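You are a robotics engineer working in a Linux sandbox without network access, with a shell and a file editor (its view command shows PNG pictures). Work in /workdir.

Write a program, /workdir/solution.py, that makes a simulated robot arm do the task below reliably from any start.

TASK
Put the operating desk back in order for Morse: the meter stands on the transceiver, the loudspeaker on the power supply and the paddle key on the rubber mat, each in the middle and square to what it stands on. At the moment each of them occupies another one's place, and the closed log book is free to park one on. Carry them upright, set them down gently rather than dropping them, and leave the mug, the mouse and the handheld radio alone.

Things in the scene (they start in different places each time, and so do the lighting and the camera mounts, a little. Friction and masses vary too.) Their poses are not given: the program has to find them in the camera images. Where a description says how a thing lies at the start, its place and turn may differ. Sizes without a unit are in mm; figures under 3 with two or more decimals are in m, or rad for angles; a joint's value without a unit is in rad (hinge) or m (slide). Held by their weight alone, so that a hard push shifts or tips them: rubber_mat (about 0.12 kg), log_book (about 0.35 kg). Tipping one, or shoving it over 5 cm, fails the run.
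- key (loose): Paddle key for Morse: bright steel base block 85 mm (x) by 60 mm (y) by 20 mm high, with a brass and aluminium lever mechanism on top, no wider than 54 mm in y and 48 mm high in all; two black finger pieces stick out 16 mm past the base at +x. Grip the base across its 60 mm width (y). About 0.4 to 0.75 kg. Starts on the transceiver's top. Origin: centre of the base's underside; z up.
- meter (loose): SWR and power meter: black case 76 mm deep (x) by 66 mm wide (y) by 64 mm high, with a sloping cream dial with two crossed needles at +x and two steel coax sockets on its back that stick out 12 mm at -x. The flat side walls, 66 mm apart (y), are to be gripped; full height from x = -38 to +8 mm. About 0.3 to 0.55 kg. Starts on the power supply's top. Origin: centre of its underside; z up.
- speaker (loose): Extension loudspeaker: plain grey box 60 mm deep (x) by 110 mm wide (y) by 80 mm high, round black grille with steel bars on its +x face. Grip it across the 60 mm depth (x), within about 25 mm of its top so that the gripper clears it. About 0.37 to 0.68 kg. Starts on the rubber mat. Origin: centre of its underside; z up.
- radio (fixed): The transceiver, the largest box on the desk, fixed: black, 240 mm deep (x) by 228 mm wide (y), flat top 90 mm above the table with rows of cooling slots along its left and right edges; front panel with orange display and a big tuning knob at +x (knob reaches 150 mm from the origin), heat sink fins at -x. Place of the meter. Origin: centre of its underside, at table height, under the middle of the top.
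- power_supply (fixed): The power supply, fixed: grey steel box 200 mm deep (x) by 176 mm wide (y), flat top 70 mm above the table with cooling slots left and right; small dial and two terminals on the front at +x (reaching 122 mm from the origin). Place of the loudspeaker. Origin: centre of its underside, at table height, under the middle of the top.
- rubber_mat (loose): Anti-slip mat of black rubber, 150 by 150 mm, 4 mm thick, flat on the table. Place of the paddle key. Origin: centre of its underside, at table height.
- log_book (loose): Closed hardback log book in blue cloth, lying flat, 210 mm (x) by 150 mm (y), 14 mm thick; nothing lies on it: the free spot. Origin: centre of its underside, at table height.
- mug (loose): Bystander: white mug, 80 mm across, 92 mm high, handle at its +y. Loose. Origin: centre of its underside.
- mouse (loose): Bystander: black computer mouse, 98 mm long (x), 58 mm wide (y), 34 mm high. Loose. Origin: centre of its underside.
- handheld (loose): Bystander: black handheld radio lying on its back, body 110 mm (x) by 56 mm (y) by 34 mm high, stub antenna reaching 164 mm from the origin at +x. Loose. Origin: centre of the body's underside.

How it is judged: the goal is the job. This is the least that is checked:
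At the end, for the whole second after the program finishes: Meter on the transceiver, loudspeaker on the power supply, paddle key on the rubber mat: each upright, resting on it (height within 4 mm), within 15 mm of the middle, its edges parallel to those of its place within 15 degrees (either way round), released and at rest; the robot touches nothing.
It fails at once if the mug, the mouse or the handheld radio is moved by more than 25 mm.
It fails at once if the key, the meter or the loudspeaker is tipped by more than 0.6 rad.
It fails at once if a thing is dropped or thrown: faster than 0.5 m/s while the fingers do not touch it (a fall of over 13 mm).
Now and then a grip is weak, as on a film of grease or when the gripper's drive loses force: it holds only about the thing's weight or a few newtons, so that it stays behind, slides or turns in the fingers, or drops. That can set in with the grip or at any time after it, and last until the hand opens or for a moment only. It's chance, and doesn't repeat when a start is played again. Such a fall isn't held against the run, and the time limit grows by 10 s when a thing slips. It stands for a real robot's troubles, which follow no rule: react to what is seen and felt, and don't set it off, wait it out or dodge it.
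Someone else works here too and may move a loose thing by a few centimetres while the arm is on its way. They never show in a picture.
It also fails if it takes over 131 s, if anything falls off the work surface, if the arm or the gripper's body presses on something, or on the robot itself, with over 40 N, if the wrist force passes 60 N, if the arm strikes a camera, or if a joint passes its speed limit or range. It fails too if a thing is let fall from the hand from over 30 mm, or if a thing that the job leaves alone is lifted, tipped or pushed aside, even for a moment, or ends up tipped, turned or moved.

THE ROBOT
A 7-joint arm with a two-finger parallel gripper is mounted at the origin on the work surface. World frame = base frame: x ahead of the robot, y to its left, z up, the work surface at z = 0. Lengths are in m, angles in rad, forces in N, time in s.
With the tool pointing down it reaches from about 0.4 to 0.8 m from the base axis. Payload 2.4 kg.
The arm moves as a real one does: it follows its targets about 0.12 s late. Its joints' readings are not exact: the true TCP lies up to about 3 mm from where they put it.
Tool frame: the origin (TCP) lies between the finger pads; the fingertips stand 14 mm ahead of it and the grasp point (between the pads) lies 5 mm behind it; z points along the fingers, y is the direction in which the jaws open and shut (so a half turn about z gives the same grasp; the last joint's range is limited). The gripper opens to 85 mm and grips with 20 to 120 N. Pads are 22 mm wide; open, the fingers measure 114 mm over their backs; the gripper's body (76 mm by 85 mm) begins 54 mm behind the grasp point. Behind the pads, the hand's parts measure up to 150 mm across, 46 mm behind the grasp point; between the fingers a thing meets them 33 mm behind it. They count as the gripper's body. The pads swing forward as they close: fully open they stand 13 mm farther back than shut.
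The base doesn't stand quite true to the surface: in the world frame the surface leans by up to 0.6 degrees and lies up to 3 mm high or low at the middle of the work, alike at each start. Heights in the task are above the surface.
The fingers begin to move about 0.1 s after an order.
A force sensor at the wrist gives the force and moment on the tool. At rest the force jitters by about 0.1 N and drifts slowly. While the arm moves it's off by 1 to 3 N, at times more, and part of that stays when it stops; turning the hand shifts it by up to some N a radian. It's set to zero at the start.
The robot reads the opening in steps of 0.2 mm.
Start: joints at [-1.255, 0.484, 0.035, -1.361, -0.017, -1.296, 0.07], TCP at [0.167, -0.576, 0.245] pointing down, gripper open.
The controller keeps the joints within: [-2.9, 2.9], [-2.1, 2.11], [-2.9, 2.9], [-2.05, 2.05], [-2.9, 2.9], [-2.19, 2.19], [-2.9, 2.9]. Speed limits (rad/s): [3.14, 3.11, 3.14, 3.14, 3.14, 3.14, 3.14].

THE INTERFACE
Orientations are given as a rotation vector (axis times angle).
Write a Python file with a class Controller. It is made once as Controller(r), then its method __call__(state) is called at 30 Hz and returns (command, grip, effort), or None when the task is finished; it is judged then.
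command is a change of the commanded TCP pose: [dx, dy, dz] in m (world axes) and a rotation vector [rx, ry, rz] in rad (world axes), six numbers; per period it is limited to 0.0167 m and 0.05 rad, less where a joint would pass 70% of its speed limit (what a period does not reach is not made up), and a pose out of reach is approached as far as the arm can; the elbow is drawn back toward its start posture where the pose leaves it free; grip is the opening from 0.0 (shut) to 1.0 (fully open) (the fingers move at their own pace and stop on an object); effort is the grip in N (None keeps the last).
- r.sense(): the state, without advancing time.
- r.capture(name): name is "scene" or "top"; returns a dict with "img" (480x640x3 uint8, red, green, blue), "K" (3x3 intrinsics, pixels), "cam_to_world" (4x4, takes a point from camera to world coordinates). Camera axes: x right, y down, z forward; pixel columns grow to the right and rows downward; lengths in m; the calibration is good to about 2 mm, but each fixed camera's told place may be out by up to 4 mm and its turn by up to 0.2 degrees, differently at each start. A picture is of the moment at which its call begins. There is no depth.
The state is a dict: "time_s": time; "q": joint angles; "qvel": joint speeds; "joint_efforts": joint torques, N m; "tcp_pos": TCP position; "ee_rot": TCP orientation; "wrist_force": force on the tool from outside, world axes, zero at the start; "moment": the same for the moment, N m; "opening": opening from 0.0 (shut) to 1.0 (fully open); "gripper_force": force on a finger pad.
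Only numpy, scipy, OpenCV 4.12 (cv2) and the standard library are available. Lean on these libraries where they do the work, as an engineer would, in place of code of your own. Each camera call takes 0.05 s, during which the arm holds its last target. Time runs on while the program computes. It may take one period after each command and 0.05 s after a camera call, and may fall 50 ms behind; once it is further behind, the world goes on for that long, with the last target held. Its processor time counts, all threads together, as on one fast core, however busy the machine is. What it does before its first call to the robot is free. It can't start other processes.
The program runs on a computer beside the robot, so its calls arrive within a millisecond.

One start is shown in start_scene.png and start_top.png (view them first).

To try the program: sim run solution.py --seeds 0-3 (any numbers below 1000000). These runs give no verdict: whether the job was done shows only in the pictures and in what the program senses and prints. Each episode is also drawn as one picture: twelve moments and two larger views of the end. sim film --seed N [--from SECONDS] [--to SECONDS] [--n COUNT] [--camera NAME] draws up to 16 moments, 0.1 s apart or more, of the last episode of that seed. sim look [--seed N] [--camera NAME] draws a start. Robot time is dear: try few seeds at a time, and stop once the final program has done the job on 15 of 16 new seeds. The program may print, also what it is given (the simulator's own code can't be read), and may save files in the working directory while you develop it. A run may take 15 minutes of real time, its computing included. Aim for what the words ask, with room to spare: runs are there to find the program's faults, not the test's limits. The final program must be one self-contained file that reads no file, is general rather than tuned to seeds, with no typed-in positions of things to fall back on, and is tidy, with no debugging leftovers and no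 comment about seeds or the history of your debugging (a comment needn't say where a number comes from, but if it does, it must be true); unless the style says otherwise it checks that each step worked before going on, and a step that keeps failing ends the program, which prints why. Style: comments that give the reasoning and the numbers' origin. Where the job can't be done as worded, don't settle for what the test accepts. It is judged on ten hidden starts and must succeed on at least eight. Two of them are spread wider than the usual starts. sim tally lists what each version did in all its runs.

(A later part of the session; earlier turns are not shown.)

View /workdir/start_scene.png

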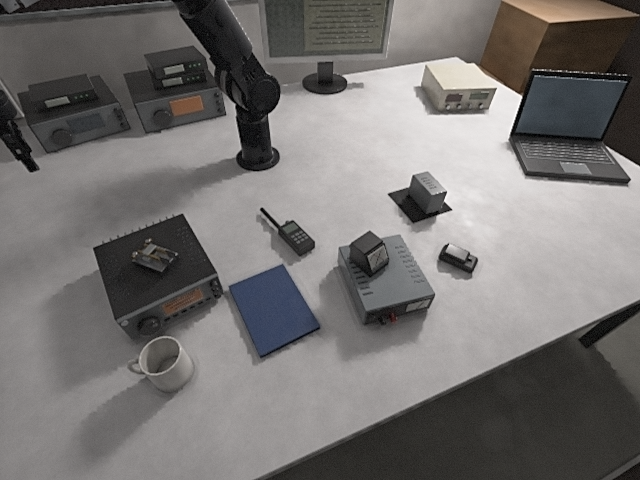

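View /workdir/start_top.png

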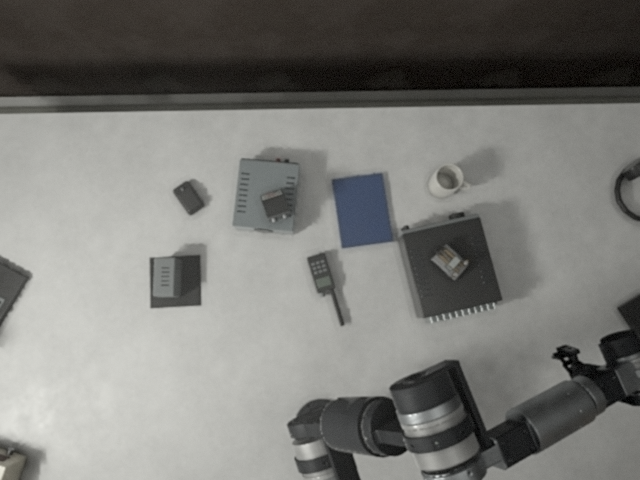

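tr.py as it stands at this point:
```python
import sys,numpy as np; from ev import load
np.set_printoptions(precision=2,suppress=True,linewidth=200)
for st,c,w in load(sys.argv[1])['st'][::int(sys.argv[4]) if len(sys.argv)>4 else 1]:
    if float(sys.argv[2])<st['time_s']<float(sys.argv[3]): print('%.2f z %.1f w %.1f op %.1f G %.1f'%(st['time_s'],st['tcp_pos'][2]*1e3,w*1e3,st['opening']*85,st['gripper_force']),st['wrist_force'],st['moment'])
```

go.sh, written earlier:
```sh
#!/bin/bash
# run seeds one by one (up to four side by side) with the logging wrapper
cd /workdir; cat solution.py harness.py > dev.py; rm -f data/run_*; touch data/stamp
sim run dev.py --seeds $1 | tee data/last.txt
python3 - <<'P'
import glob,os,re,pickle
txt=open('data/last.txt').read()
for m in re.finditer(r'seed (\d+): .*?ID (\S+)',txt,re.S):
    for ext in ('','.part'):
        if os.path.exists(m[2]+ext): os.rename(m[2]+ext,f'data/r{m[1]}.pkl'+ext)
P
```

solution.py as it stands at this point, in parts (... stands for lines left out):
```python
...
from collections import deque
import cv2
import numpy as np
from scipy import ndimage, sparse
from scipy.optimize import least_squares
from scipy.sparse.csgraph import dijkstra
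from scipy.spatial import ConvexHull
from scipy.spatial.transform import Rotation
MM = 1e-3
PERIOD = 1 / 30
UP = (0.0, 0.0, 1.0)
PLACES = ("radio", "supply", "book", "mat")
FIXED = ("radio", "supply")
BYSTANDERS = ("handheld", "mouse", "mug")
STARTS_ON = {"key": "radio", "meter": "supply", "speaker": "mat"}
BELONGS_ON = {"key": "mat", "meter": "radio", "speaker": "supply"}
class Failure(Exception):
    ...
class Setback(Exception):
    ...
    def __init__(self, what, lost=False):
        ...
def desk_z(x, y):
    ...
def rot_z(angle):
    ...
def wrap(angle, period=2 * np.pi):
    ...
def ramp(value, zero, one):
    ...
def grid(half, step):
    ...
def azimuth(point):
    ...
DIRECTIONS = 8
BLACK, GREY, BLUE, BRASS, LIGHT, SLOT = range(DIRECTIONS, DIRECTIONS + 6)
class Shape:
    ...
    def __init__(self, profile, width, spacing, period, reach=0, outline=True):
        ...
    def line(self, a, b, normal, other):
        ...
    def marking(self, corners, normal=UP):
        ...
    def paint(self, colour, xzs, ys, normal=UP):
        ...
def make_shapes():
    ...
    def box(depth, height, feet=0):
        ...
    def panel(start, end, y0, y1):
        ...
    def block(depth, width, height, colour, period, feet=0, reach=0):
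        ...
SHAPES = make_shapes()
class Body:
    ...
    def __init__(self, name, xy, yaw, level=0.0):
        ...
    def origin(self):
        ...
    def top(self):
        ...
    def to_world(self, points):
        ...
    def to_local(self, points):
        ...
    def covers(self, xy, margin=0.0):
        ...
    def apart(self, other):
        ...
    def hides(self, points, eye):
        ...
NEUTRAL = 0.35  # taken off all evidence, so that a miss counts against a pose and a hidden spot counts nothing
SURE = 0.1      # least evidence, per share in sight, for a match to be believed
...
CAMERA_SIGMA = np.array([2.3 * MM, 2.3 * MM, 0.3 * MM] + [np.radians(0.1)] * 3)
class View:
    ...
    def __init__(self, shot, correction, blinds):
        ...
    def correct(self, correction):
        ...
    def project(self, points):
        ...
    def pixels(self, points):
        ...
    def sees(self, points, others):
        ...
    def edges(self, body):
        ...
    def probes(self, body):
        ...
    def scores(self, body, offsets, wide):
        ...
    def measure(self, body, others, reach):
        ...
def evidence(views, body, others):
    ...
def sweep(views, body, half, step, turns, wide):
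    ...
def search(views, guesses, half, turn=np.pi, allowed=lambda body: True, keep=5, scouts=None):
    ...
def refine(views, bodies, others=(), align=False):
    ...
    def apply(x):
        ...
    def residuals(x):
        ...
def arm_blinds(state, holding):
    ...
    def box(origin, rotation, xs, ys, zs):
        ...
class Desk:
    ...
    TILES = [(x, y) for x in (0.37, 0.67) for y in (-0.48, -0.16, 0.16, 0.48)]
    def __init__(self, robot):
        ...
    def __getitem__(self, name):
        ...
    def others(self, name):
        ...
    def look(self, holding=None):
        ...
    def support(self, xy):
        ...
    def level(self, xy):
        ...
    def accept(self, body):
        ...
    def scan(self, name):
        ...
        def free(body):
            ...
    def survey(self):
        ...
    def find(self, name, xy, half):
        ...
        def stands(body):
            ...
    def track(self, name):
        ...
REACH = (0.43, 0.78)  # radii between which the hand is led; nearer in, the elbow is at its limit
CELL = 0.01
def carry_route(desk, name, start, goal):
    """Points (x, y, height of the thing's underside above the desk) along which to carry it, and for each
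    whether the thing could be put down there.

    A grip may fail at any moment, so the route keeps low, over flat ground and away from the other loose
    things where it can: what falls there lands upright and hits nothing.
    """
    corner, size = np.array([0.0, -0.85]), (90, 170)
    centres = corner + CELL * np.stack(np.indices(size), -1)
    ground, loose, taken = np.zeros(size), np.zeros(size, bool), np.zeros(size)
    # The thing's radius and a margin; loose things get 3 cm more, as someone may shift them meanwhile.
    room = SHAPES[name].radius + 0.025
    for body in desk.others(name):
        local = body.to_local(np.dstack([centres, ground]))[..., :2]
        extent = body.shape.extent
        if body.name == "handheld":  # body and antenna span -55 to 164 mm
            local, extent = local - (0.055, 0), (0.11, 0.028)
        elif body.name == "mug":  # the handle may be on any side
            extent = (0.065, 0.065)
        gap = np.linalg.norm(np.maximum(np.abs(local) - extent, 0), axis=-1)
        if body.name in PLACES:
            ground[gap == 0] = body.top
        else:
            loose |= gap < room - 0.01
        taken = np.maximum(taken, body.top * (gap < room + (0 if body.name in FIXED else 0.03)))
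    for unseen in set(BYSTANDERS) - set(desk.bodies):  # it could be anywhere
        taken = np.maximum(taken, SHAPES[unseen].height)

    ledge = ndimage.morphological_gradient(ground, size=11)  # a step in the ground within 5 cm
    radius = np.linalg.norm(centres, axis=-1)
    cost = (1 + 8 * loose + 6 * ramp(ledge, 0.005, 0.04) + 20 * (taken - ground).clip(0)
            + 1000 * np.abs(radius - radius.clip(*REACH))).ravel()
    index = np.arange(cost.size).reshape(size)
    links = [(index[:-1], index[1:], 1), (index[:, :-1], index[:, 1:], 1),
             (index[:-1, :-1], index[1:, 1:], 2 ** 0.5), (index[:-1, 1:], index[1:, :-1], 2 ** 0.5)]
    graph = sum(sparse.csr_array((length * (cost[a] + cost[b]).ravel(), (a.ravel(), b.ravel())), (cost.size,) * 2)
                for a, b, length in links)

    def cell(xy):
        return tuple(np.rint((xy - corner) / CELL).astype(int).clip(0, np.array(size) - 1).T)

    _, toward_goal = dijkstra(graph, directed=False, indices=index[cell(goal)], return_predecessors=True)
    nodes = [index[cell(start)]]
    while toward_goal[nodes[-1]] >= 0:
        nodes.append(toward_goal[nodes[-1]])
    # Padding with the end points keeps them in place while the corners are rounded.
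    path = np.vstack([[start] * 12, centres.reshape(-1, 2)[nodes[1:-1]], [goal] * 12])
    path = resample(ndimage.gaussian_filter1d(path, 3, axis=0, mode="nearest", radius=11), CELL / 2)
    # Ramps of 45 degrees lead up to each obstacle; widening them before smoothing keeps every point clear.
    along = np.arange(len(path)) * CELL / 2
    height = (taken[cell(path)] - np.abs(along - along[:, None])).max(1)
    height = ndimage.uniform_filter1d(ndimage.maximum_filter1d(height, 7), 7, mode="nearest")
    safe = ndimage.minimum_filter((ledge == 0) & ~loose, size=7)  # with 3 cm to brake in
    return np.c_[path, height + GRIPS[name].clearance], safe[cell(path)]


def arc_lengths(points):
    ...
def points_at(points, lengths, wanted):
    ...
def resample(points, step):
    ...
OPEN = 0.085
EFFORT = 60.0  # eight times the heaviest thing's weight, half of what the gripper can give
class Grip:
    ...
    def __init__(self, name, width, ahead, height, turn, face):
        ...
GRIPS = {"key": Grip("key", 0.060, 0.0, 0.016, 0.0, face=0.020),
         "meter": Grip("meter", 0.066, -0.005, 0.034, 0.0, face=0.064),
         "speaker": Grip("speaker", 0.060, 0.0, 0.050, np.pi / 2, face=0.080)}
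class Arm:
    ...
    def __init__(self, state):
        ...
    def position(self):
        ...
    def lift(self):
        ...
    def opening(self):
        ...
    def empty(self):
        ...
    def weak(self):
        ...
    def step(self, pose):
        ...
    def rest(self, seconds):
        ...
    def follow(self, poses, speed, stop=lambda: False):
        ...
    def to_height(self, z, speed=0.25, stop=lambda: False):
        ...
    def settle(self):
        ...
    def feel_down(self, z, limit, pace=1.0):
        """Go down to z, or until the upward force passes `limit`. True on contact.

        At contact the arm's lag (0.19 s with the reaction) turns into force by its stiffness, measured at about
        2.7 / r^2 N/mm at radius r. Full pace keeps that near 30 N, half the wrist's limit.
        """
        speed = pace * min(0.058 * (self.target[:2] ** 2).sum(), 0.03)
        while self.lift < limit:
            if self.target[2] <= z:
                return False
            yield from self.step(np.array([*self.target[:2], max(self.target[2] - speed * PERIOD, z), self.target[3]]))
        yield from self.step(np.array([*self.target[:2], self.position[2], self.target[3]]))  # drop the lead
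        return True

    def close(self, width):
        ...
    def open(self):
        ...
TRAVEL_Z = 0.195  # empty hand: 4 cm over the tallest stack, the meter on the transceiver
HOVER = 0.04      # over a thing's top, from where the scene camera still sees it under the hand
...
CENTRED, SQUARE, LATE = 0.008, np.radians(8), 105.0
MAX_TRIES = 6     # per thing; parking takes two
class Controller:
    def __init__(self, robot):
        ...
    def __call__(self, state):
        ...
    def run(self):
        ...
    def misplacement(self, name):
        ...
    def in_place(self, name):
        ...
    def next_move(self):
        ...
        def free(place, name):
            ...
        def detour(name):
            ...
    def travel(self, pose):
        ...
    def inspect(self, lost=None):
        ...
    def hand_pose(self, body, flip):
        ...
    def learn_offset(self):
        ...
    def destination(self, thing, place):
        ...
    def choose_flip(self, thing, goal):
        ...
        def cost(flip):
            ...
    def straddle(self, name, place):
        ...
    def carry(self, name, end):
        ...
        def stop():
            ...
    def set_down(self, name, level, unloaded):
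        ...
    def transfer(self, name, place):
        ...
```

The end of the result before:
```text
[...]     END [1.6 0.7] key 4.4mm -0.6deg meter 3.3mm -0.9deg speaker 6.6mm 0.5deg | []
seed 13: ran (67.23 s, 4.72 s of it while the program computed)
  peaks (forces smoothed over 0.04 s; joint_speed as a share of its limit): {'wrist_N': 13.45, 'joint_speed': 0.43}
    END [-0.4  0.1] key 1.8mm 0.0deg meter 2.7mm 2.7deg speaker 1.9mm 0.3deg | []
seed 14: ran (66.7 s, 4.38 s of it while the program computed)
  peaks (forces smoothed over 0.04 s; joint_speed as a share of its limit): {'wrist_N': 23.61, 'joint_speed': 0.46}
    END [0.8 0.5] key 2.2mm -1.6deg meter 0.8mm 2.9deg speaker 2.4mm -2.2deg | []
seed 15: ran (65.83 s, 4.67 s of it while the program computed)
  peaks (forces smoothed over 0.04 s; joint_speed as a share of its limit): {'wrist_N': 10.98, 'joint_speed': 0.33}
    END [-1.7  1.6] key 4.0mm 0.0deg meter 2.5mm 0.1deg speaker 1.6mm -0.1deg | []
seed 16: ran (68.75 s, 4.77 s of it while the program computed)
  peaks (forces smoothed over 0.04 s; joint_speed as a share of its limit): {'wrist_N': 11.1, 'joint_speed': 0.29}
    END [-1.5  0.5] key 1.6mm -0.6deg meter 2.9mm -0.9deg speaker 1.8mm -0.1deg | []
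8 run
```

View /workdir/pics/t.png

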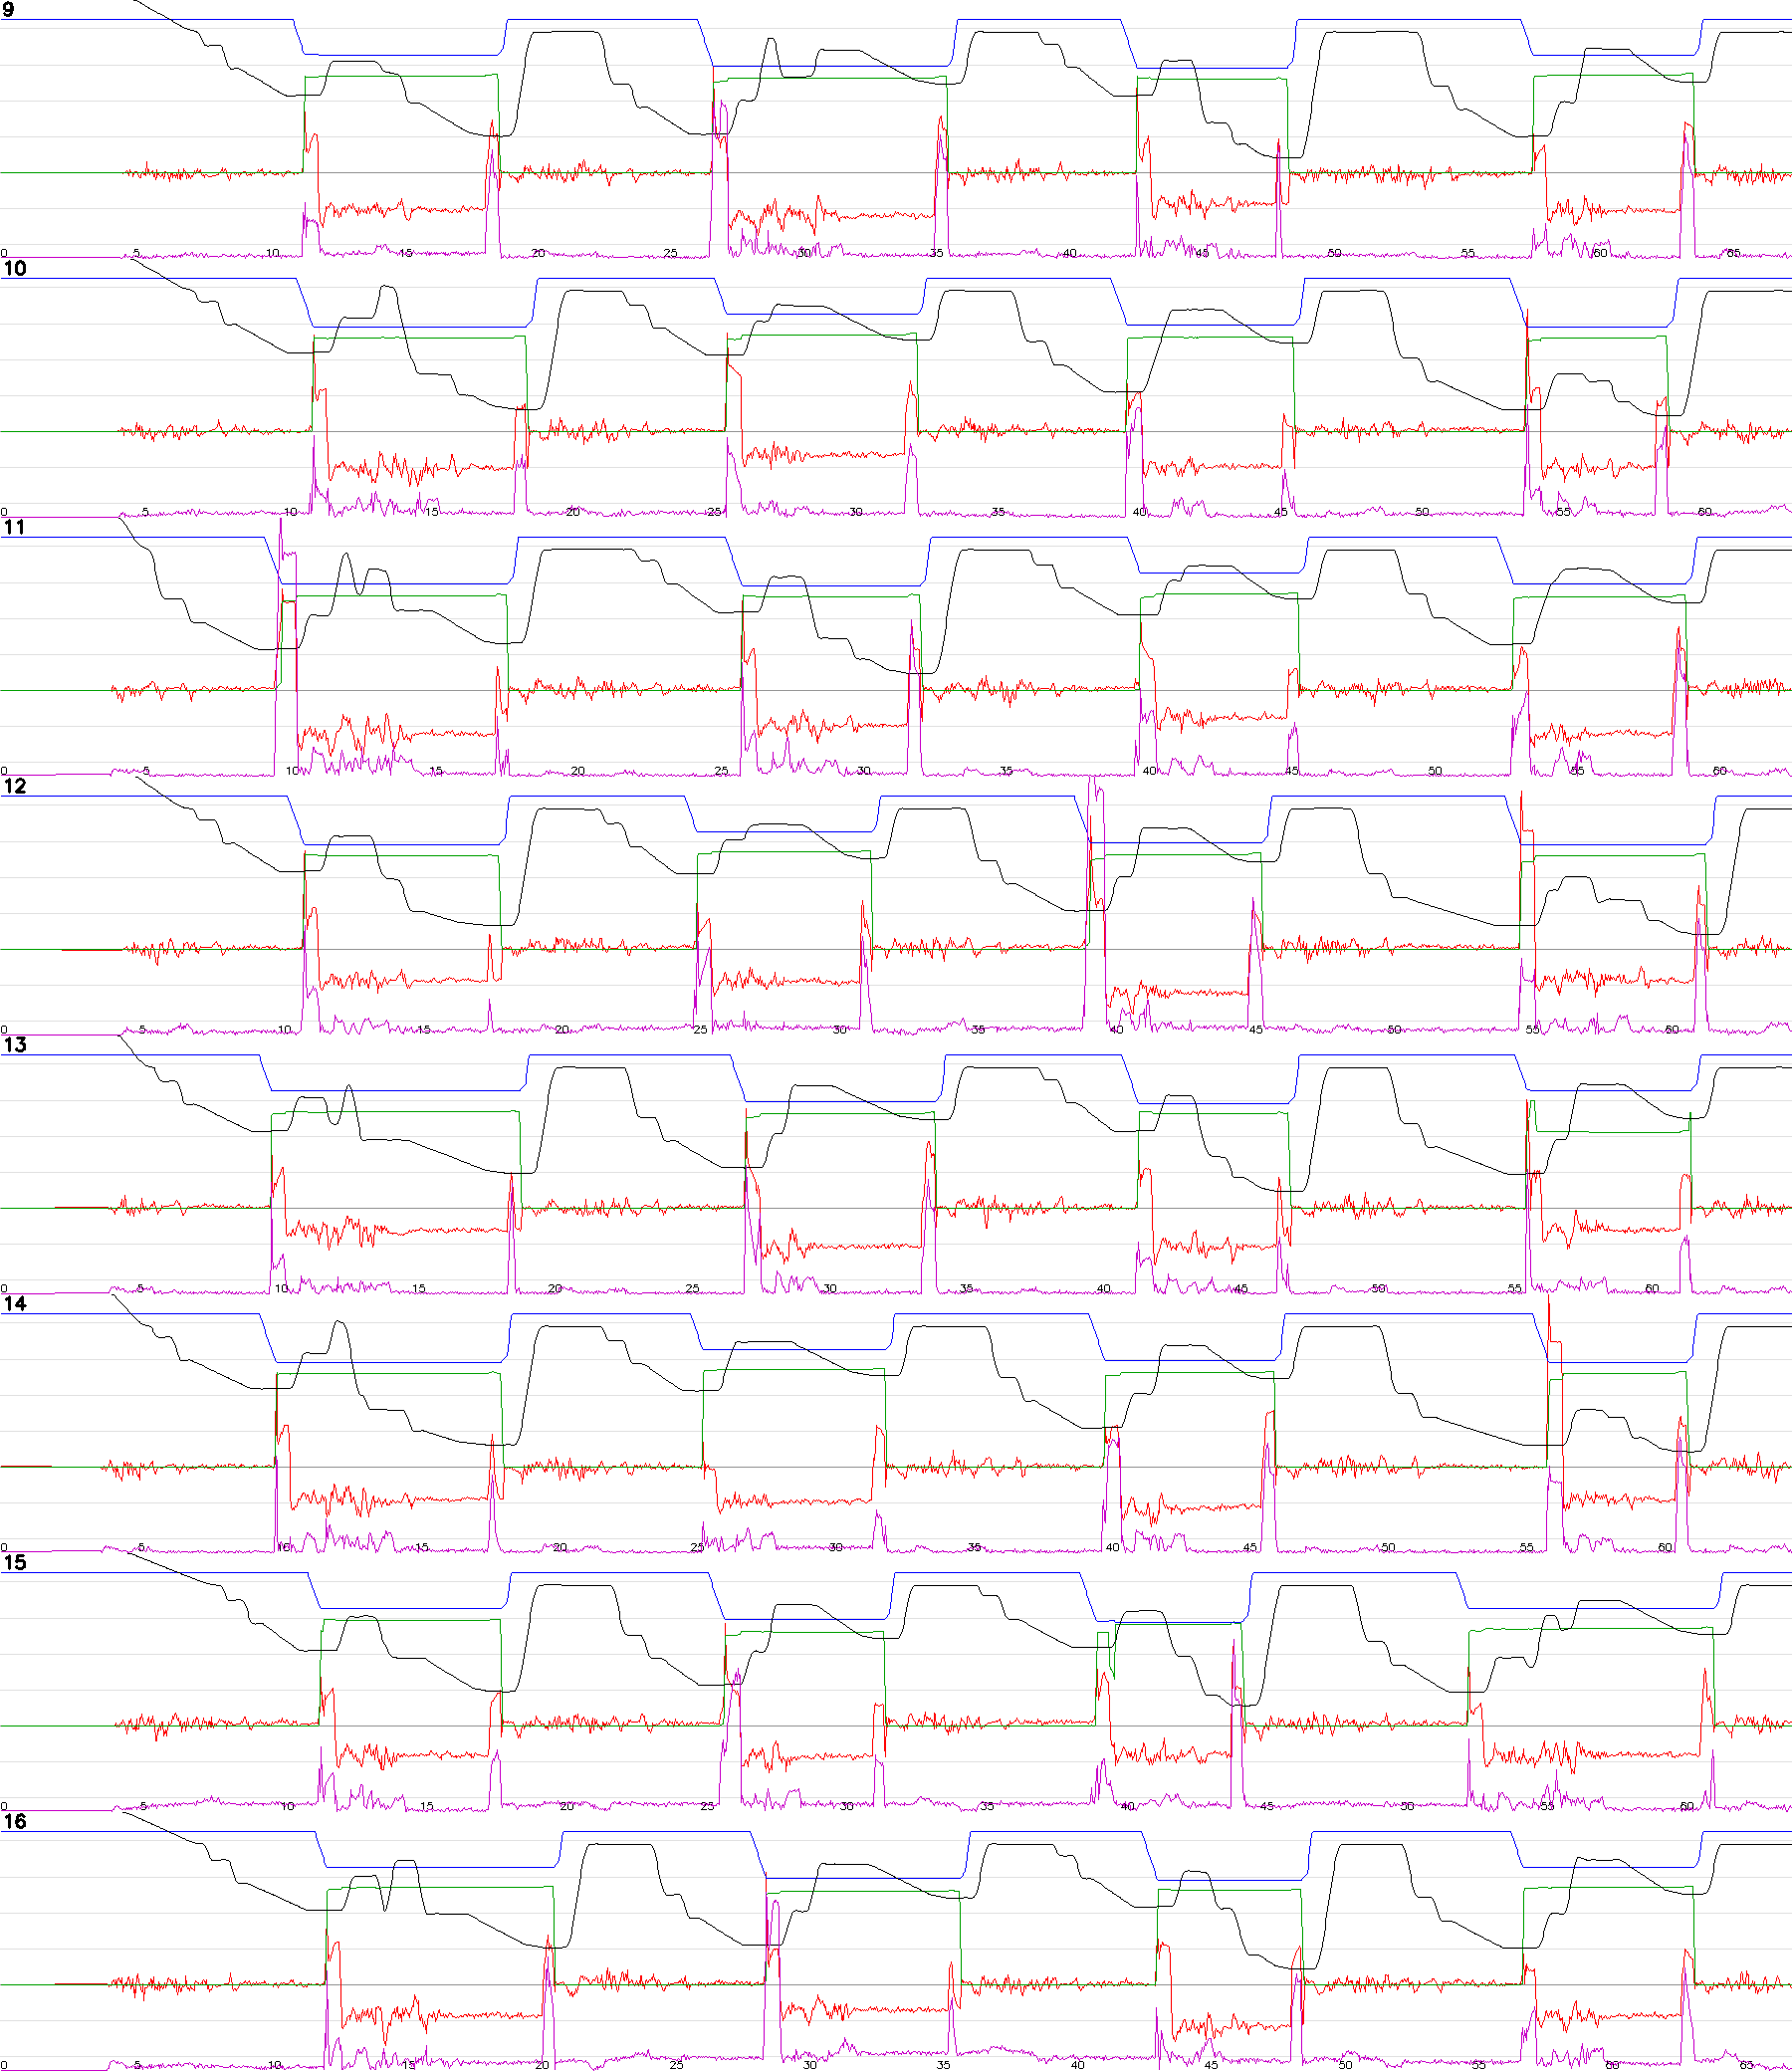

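```bash
cd /workdir; python3 tr.py 12 17.2 18.1; python3 - <<'E'
s=open('solution.py').read()
def rep(a,b):
    global s
    assert s.count(a)==1,a
    s=s.replace(a,b)
rep('''        yield from self.step(np.array([*self.target[:2], self.position[2], self.target[3]]))  # drop the lead
''','''        # Take back the target's lead, but for half a millimetre that keeps the contact.
        yield from self.step(np.array([*self.target[:2], self.position[2] - 0.5 * MM, self.target[3]]))
''')
rep('''    # Ramps of 45 degrees lead up to each obstacle; widening them before smoothing keeps every point clear.
    along = np.arange(len(path)) * CELL / 2
    height = (taken[cell(path)] - np.abs(along - along[:, None])).max(1)
    height = ndimage.uniform_filter1d(ndimage.maximum_filter1d(height, 7), 7, mode="nearest")
''','''    # Dips under 15 cm long are bridged, as bobbing would shake the grip, and ramps of 45 degrees lead up to
    # each obstacle. Widening them before smoothing keeps every point clear.
    along = np.arange(len(path)) * CELL / 2
    height = ndimage.grey_closing(np.pad(taken[cell(path)], 31, mode="edge"), 31)[31:-31]
    height = (height - np.abs(along - along[:, None])).max(1)
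    height = ndimage.uniform_filter1d(ndimage.maximum_filter1d(height, 7), 7, mode="nearest")
''')
rep("20 * (taken - ground)","40 * (taken - ground)")
open('solution.py','w').write(s)
E
cat > faults.py <<'E'

# ---- injected faults (development only)
_H=Controller
class Controller(_H):
    def __init__(s,r):
        super().__init__(r); s.rng=np.random.default_rng(int(s.fn[-9:-4])); s.k=0; s.t0=None; s.until=0; s.fake=False; s.which=set(s.rng.choice(4,2,replace=False)+1); s.done=set()
    def carry(s,name,end):
        if s.k in s.which and s.k not in s.done and FAULT in('drop','weak'):
            s.done.add(s.k); s.t0=np.linalg.norm(end[:2]-s.arm.target[:2])*s.rng.uniform(.15,.85); s.end=end; s.name=name
        return (yield from super().carry(name,end))
    def transfer(s,name,place):
        s.k+=1
        if FAULT=='shift' and s.k in s.which:
            a=s.rng.uniform(0,7); d=s.rng.uniform(.02,.04)*np.array([np.cos(a),np.sin(a)])
            if s.k==min(s.which):
                for n in (name,'mat','book'): s.desk[n].xy=s.desk[n].xy+d; s.desk[n].yaw+=.2
                print('INJ early shift',name,d)
            else: s.late=d; print('INJ late shift',name,d,'yaw',s.desk[name].yaw)
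        return (yield from super().transfer(name,place))
    def straddle(s,name,place): s.cur=name; return (yield from super().straddle(name,place))
    def learn_offset(s):
        super().learn_offset()
        if getattr(s,'late',None) is not None: s.desk[s.cur].xy=s.desk[s.cur].xy+s.late; s.late=None
    def __call__(s,st):
        if s.t0 is not None and np.linalg.norm(s.end[:2]-st['tcp_pos'][:2])<s.t0:
            s.t0=None; print('INJ',FAULT,s.name,'%.1f'%st['time_s'],st['tcp_pos'])
            if FAULT=='drop': s.until=st['time_s']+.25; s.w=st['opening']+.04
            else: s.fake=True
        if s.arm.width==OPEN: s.fake=False
        if s.fake: st=dict(st,gripper_force=10.)
        out=super().__call__(st)
        if out and st['time_s']<s.until: out=(out[0],s.w,out[2])
        return out
E
sed -i 's/cat solution.py harness.py > dev.py;/cat solution.py harness.py > dev.py; if [ -n "$2" ]; then echo "FAULT='"'"'$2'"'"'" >> dev.py; cat faults.py >> dev.py; fi;/' go.sh; ./go.sh 17-20 drop
```

```text
17.21 z 34.5 w 44.5 op 58.1 G 65.1 [ 0.5  -0.42 -4.41] [ 0.02  0.03 -0.03]
17.24 z 34.3 w 44.5 op 58.1 G 65.1 [ 0.38 -0.24 -4.46] [ 0.02  0.02 -0.02]
17.27 z 34.2 w 44.5 op 58.1 G 65.1 [ 0.48 -0.57 -4.61] [ 0.02  0.01 -0.01]
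17.31 z 34.1 w 44.5 op 58.1 G 65.1 [ 0.44 -0.43 -4.64] [ 0.03  0.01 -0.02]
17.34 z 34.0 w 44.5 op 58.1 G 65.1 [ 0.34 -0.38 -4.52] [ 0.01  0.02 -0.02]
17.38 z 33.9 w 44.5 op 58.1 G 65.1 [ 0.39 -0.29 -4.43] [ 0.02  0.02 -0.01]
17.41 z 33.8 w 44.5 op 58.1 G 65.1 [ 0.22 -0.33 -4.37] [ 0.02  0.02 -0.01]
17.44 z 33.6 w 44.5 op 58.1 G 65.1 [ 0.35 -0.44 -4.39] [ 0.03  0.02 -0.02]
17.48 z 33.5 w 44.5 op 58.1 G 65.1 [ 0.34 -0.43 -4.35] [ 0.03  0.02 -0.01]
17.51 z 33.3 w 44.5 op 58.1 G 65.1 [ 0.38 -0.45 -4.44] [ 0.03  0.02 -0.01]
17.54 z 33.2 w 44.5 op 58.1 G 65.1 [ 0.49 -0.46 -4.4 ] [ 0.03  0.03 -0.02]
17.57 z 33.1 w 44.5 op 58.1 G 65.1 [ 0.5  -0.39 -4.44] [ 0.03  0.03 -0.01]
17.61 z 33.0 w 44.5 op 58.1 G 65.4 [ 0.    0.09 -1.37] [ 0.06  0.06 -0.02]
17.64 z 32.9 w 44.5 op 58.1 G 65.8 [-0.61  1.09  2.12] [ 0.21  0.14 -0.02]
17.68 z 32.9 w 44.5 op 58.1 G 65.8 [-0.45  0.66  1.9 ] [ 0.15  0.12 -0.01]
17.71 z 32.9 w 44.5 op 58.1 G 65.5 [-0.21  0.15 -0.09] [ 0.1   0.1  -0.02]
17.74 z 33.0 w 44.5 op 58.1 G 65.3 [ 0.04 -0.3  -2.51] [ 0.05  0.05 -0.01]
17.77 z 33.0 w 44.5 op 58.1 G 65.2 [ 0.34 -0.57 -3.56] [-0.01  0.02 -0.02]
17.81 z 33.0 w 44.5 op 58.1 G 65.1 [ 0.44 -0.65 -3.89] [-0.01  0.02 -0.02]
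17.84 z 33.0 w 57.1 op 58.1 G 65.1 [ 0.29 -0.55 -4.23] [ 0.02  0.01 -0.02]
17.88 z 33.0 w 57.8 op 58.1 G 65.1 [ 0.37 -0.55 -4.36] [ 0.02  0.02 -0.01]
17.91 z 33.1 w 58.4 op 58.1 G 65.1 [ 0.45 -0.51 -4.41] [ 0.02  0.02 -0.01]
17.94 z 33.1 w 59.0 op 58.1 G 65.1 [ 0.4  -0.4  -4.29] [ 0.03  0.02 -0.01]
17.98 z 33.1 w 59.6 op 58.1 G 65.1 [ 0.51 -0.58 -4.3 ] [ 0.02  0.03 -0.02]
18.01 z 33.1 w 60.3 op 58.3 G 54.6 [ 0.39 -0.44 -4.09] [ 0.04  0.03 -0.01]
18.04 z 33.2 w 60.9 op 59.1 G 27.1 [ 0.36 -0.45 -4.14] [ 0.02  0.03 -0.02]
18.07 z 33.2 w 61.5 op 59.6 G 5.1 [ 0.29 -0.4  -4.15] [ 0.03  0.04 -0.02]
seed 17: ran (104.29 s, 7.44 s of it while the program computed)
  peaks (forces smoothed over 0.04 s; joint_speed as a share of its limit): {'wrist_N': 22.29, 'joint_speed': 0.38}
    INJ drop speaker 25.8 [0.69  0.041 0.145]
    At 28 s the speaker slipped from the fingers; trying again.
    INJ drop meter 55.9 [ 0.452 -0.153  0.118]
    At 58 s the meter slipped from the fingers; trying again.
    Stopped: cannot find the meter standing upright any more.
    END [-0.8 -1.1] key 2.7mm 0.0deg meter 0.0mm 0.0deg speaker 0.0mm 0.0deg | ['31.5     ok  speaker q 0.32 sh 2.00 [0.667 0.006] -2.42 lv 0.000 d [-22.7  81.4] 12.9 MOVED', '61.4     ok  meter q 0.12 sh 1.74 [ 0.45 -0.03] 1.62 lv 0.000 d [  4.2 -80.2] -79.7 MOVED', '65.8     ok  meter q 0.17 sh 0.89 [ 0.462 -0.093] 1.79 lv 0.000 d [ 11.8 -62.6] 10.0 MOVED', '68.2     ok  meter q 0.11 sh 0.53 [ 0.448 -0.031] 1.60 lv 0.000 d [-14.3  62.4] -10.9 MOVED', '70.6     ok  meter q 0.13 sh 0.94 [ 0.452 -0.091] 2.36 lv 0.000 d [  4.7 -60.6] 43.2 MOVED', '72.3     ok  handheld q 0.43 sh 0.42 [ 0.428 -0.031] -3.02 lv 0.000 d [-6.2 10. ] 2.2 MOVED', '88.1     REJ meter q 0.02 sh 1.59 [0.472 0.345] 2.59 lv 0.090 d [ 48.2 -37.6] -27.2 MOVED', '101.5     REJ meter q 0.02 sh 1.90 [0.431 0.383] 1.51 lv 0.090 d [6.6 0.7] -89.1 ', '102.9     REJ meter q 0.02 sh 1.63 [0.647 0.187] -3.03 lv 0.004 d [ 223.  -195.8] 10.7 MOVED']
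seed 18: ran (99.87 s, 7.05 s of it while the program computed)
  peaks (forces smoothed over 0.04 s; joint_speed as a share of its limit): {'wrist_N': 16.74, 'joint_speed': 0.41}
    At 13 s the speaker was held too weakly and has been put down; trying again.
    INJ drop speaker 19.4 [ 0.595 -0.27   0.114]
    At 21 s the speaker slipped from the fingers; trying again.
    END [-7.   1.2] key 4.5mm 0.6deg meter 1.6mm 1.3deg speaker 4.4mm -3.1deg | ['23.7     ok  book q 0.39 sh 1.79 [ 0.514 -0.406] -0.39 lv 0.000 d [ -6.5 -13.2] -0.4 MOVED', '24.3     ok  speaker q 0.14 sh 1.99 [ 0.564 -0.308] -0.27 lv 0.000 d [42.4 77.6] 5.7 MOVED', '70.0     ok  speaker q 0.20 sh 2.00 [0.469 0.36 ] 0.07 lv 0.070 d [  8.5 -15.1] 1.2 MOVED', '84.1     ok  speaker q 0.20 sh 2.00 [0.469 0.373] 0.05 lv 0.070 d [ 8.4 -2.1] 0.5 MOVED']
seed 19: ran (69.67 s, 7.25 s of it while the program computed)
  peaks (forces smoothed over 0.04 s; joint_speed as a share of its limit): {'wrist_N': 15.06, 'joint_speed': 0.25}
    INJ drop meter 44.2 [0.711 0.018 0.172]
    At 46 s the meter slipped from the fingers; trying again.
    INJ drop speaker 61.4 [ 0.436 -0.216  0.167]
    At 63 s the speaker slipped from the fingers; trying again.
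    Stopped: cannot find the speaker standing upright any more.
    END [0.3 0.2] key 2.7mm -0.6deg meter 94.4mm 20.2deg speaker 39.0mm -0.8deg | ['49.5     ok  meter q 0.22 sh 1.80 [0.726 0.115] -3.04 lv 0.090 d [ 67.2 -34. ] 19.3 MOVED', '66.7     REJ speaker q -0.02 sh 2.00 [ 0.662 -0.187] 1.59 lv 0.070 d [ 56.4 -45.4] 90.0 MOVED', '68.3     REJ speaker q -0.00 sh 1.79 [ 0.417 -0.044] -1.64 lv 0.000 d [-188.3   98.1] -95.0 MOVED']
seed 20: ran (94.54 s, 6.79 s of it while the program computed)
  peaks (forces smoothed over 0.04 s; joint_speed as a share of its limit): {'wrist_N': 13.61, 'joint_speed': 0.32}
    INJ drop meter 29.3 [0.44  0.036 0.116]
    At 31 s the meter slipped from the fingers; trying again.
    INJ drop meter 60.5 [0.424 0.278 0.172]
    At 62 s the meter slipped from the fingers; trying again.
    END [-0.3  4.8] key 2.4mm 0.2deg meter 1.5mm -0.9deg speaker 4.4mm 2.7deg | ['34.2     ok  meter q 0.37 sh 1.80 [0.44  0.077] -0.38 lv 0.000 d [  17.2 -110.3] -7.7 MOVED', '64.6     ok  meter q 0.27 sh 1.80 [0.439 0.35 ] 0.39 lv 0.090 d [ 6.8 16.6] 21.4 MOVED']
4 run
```

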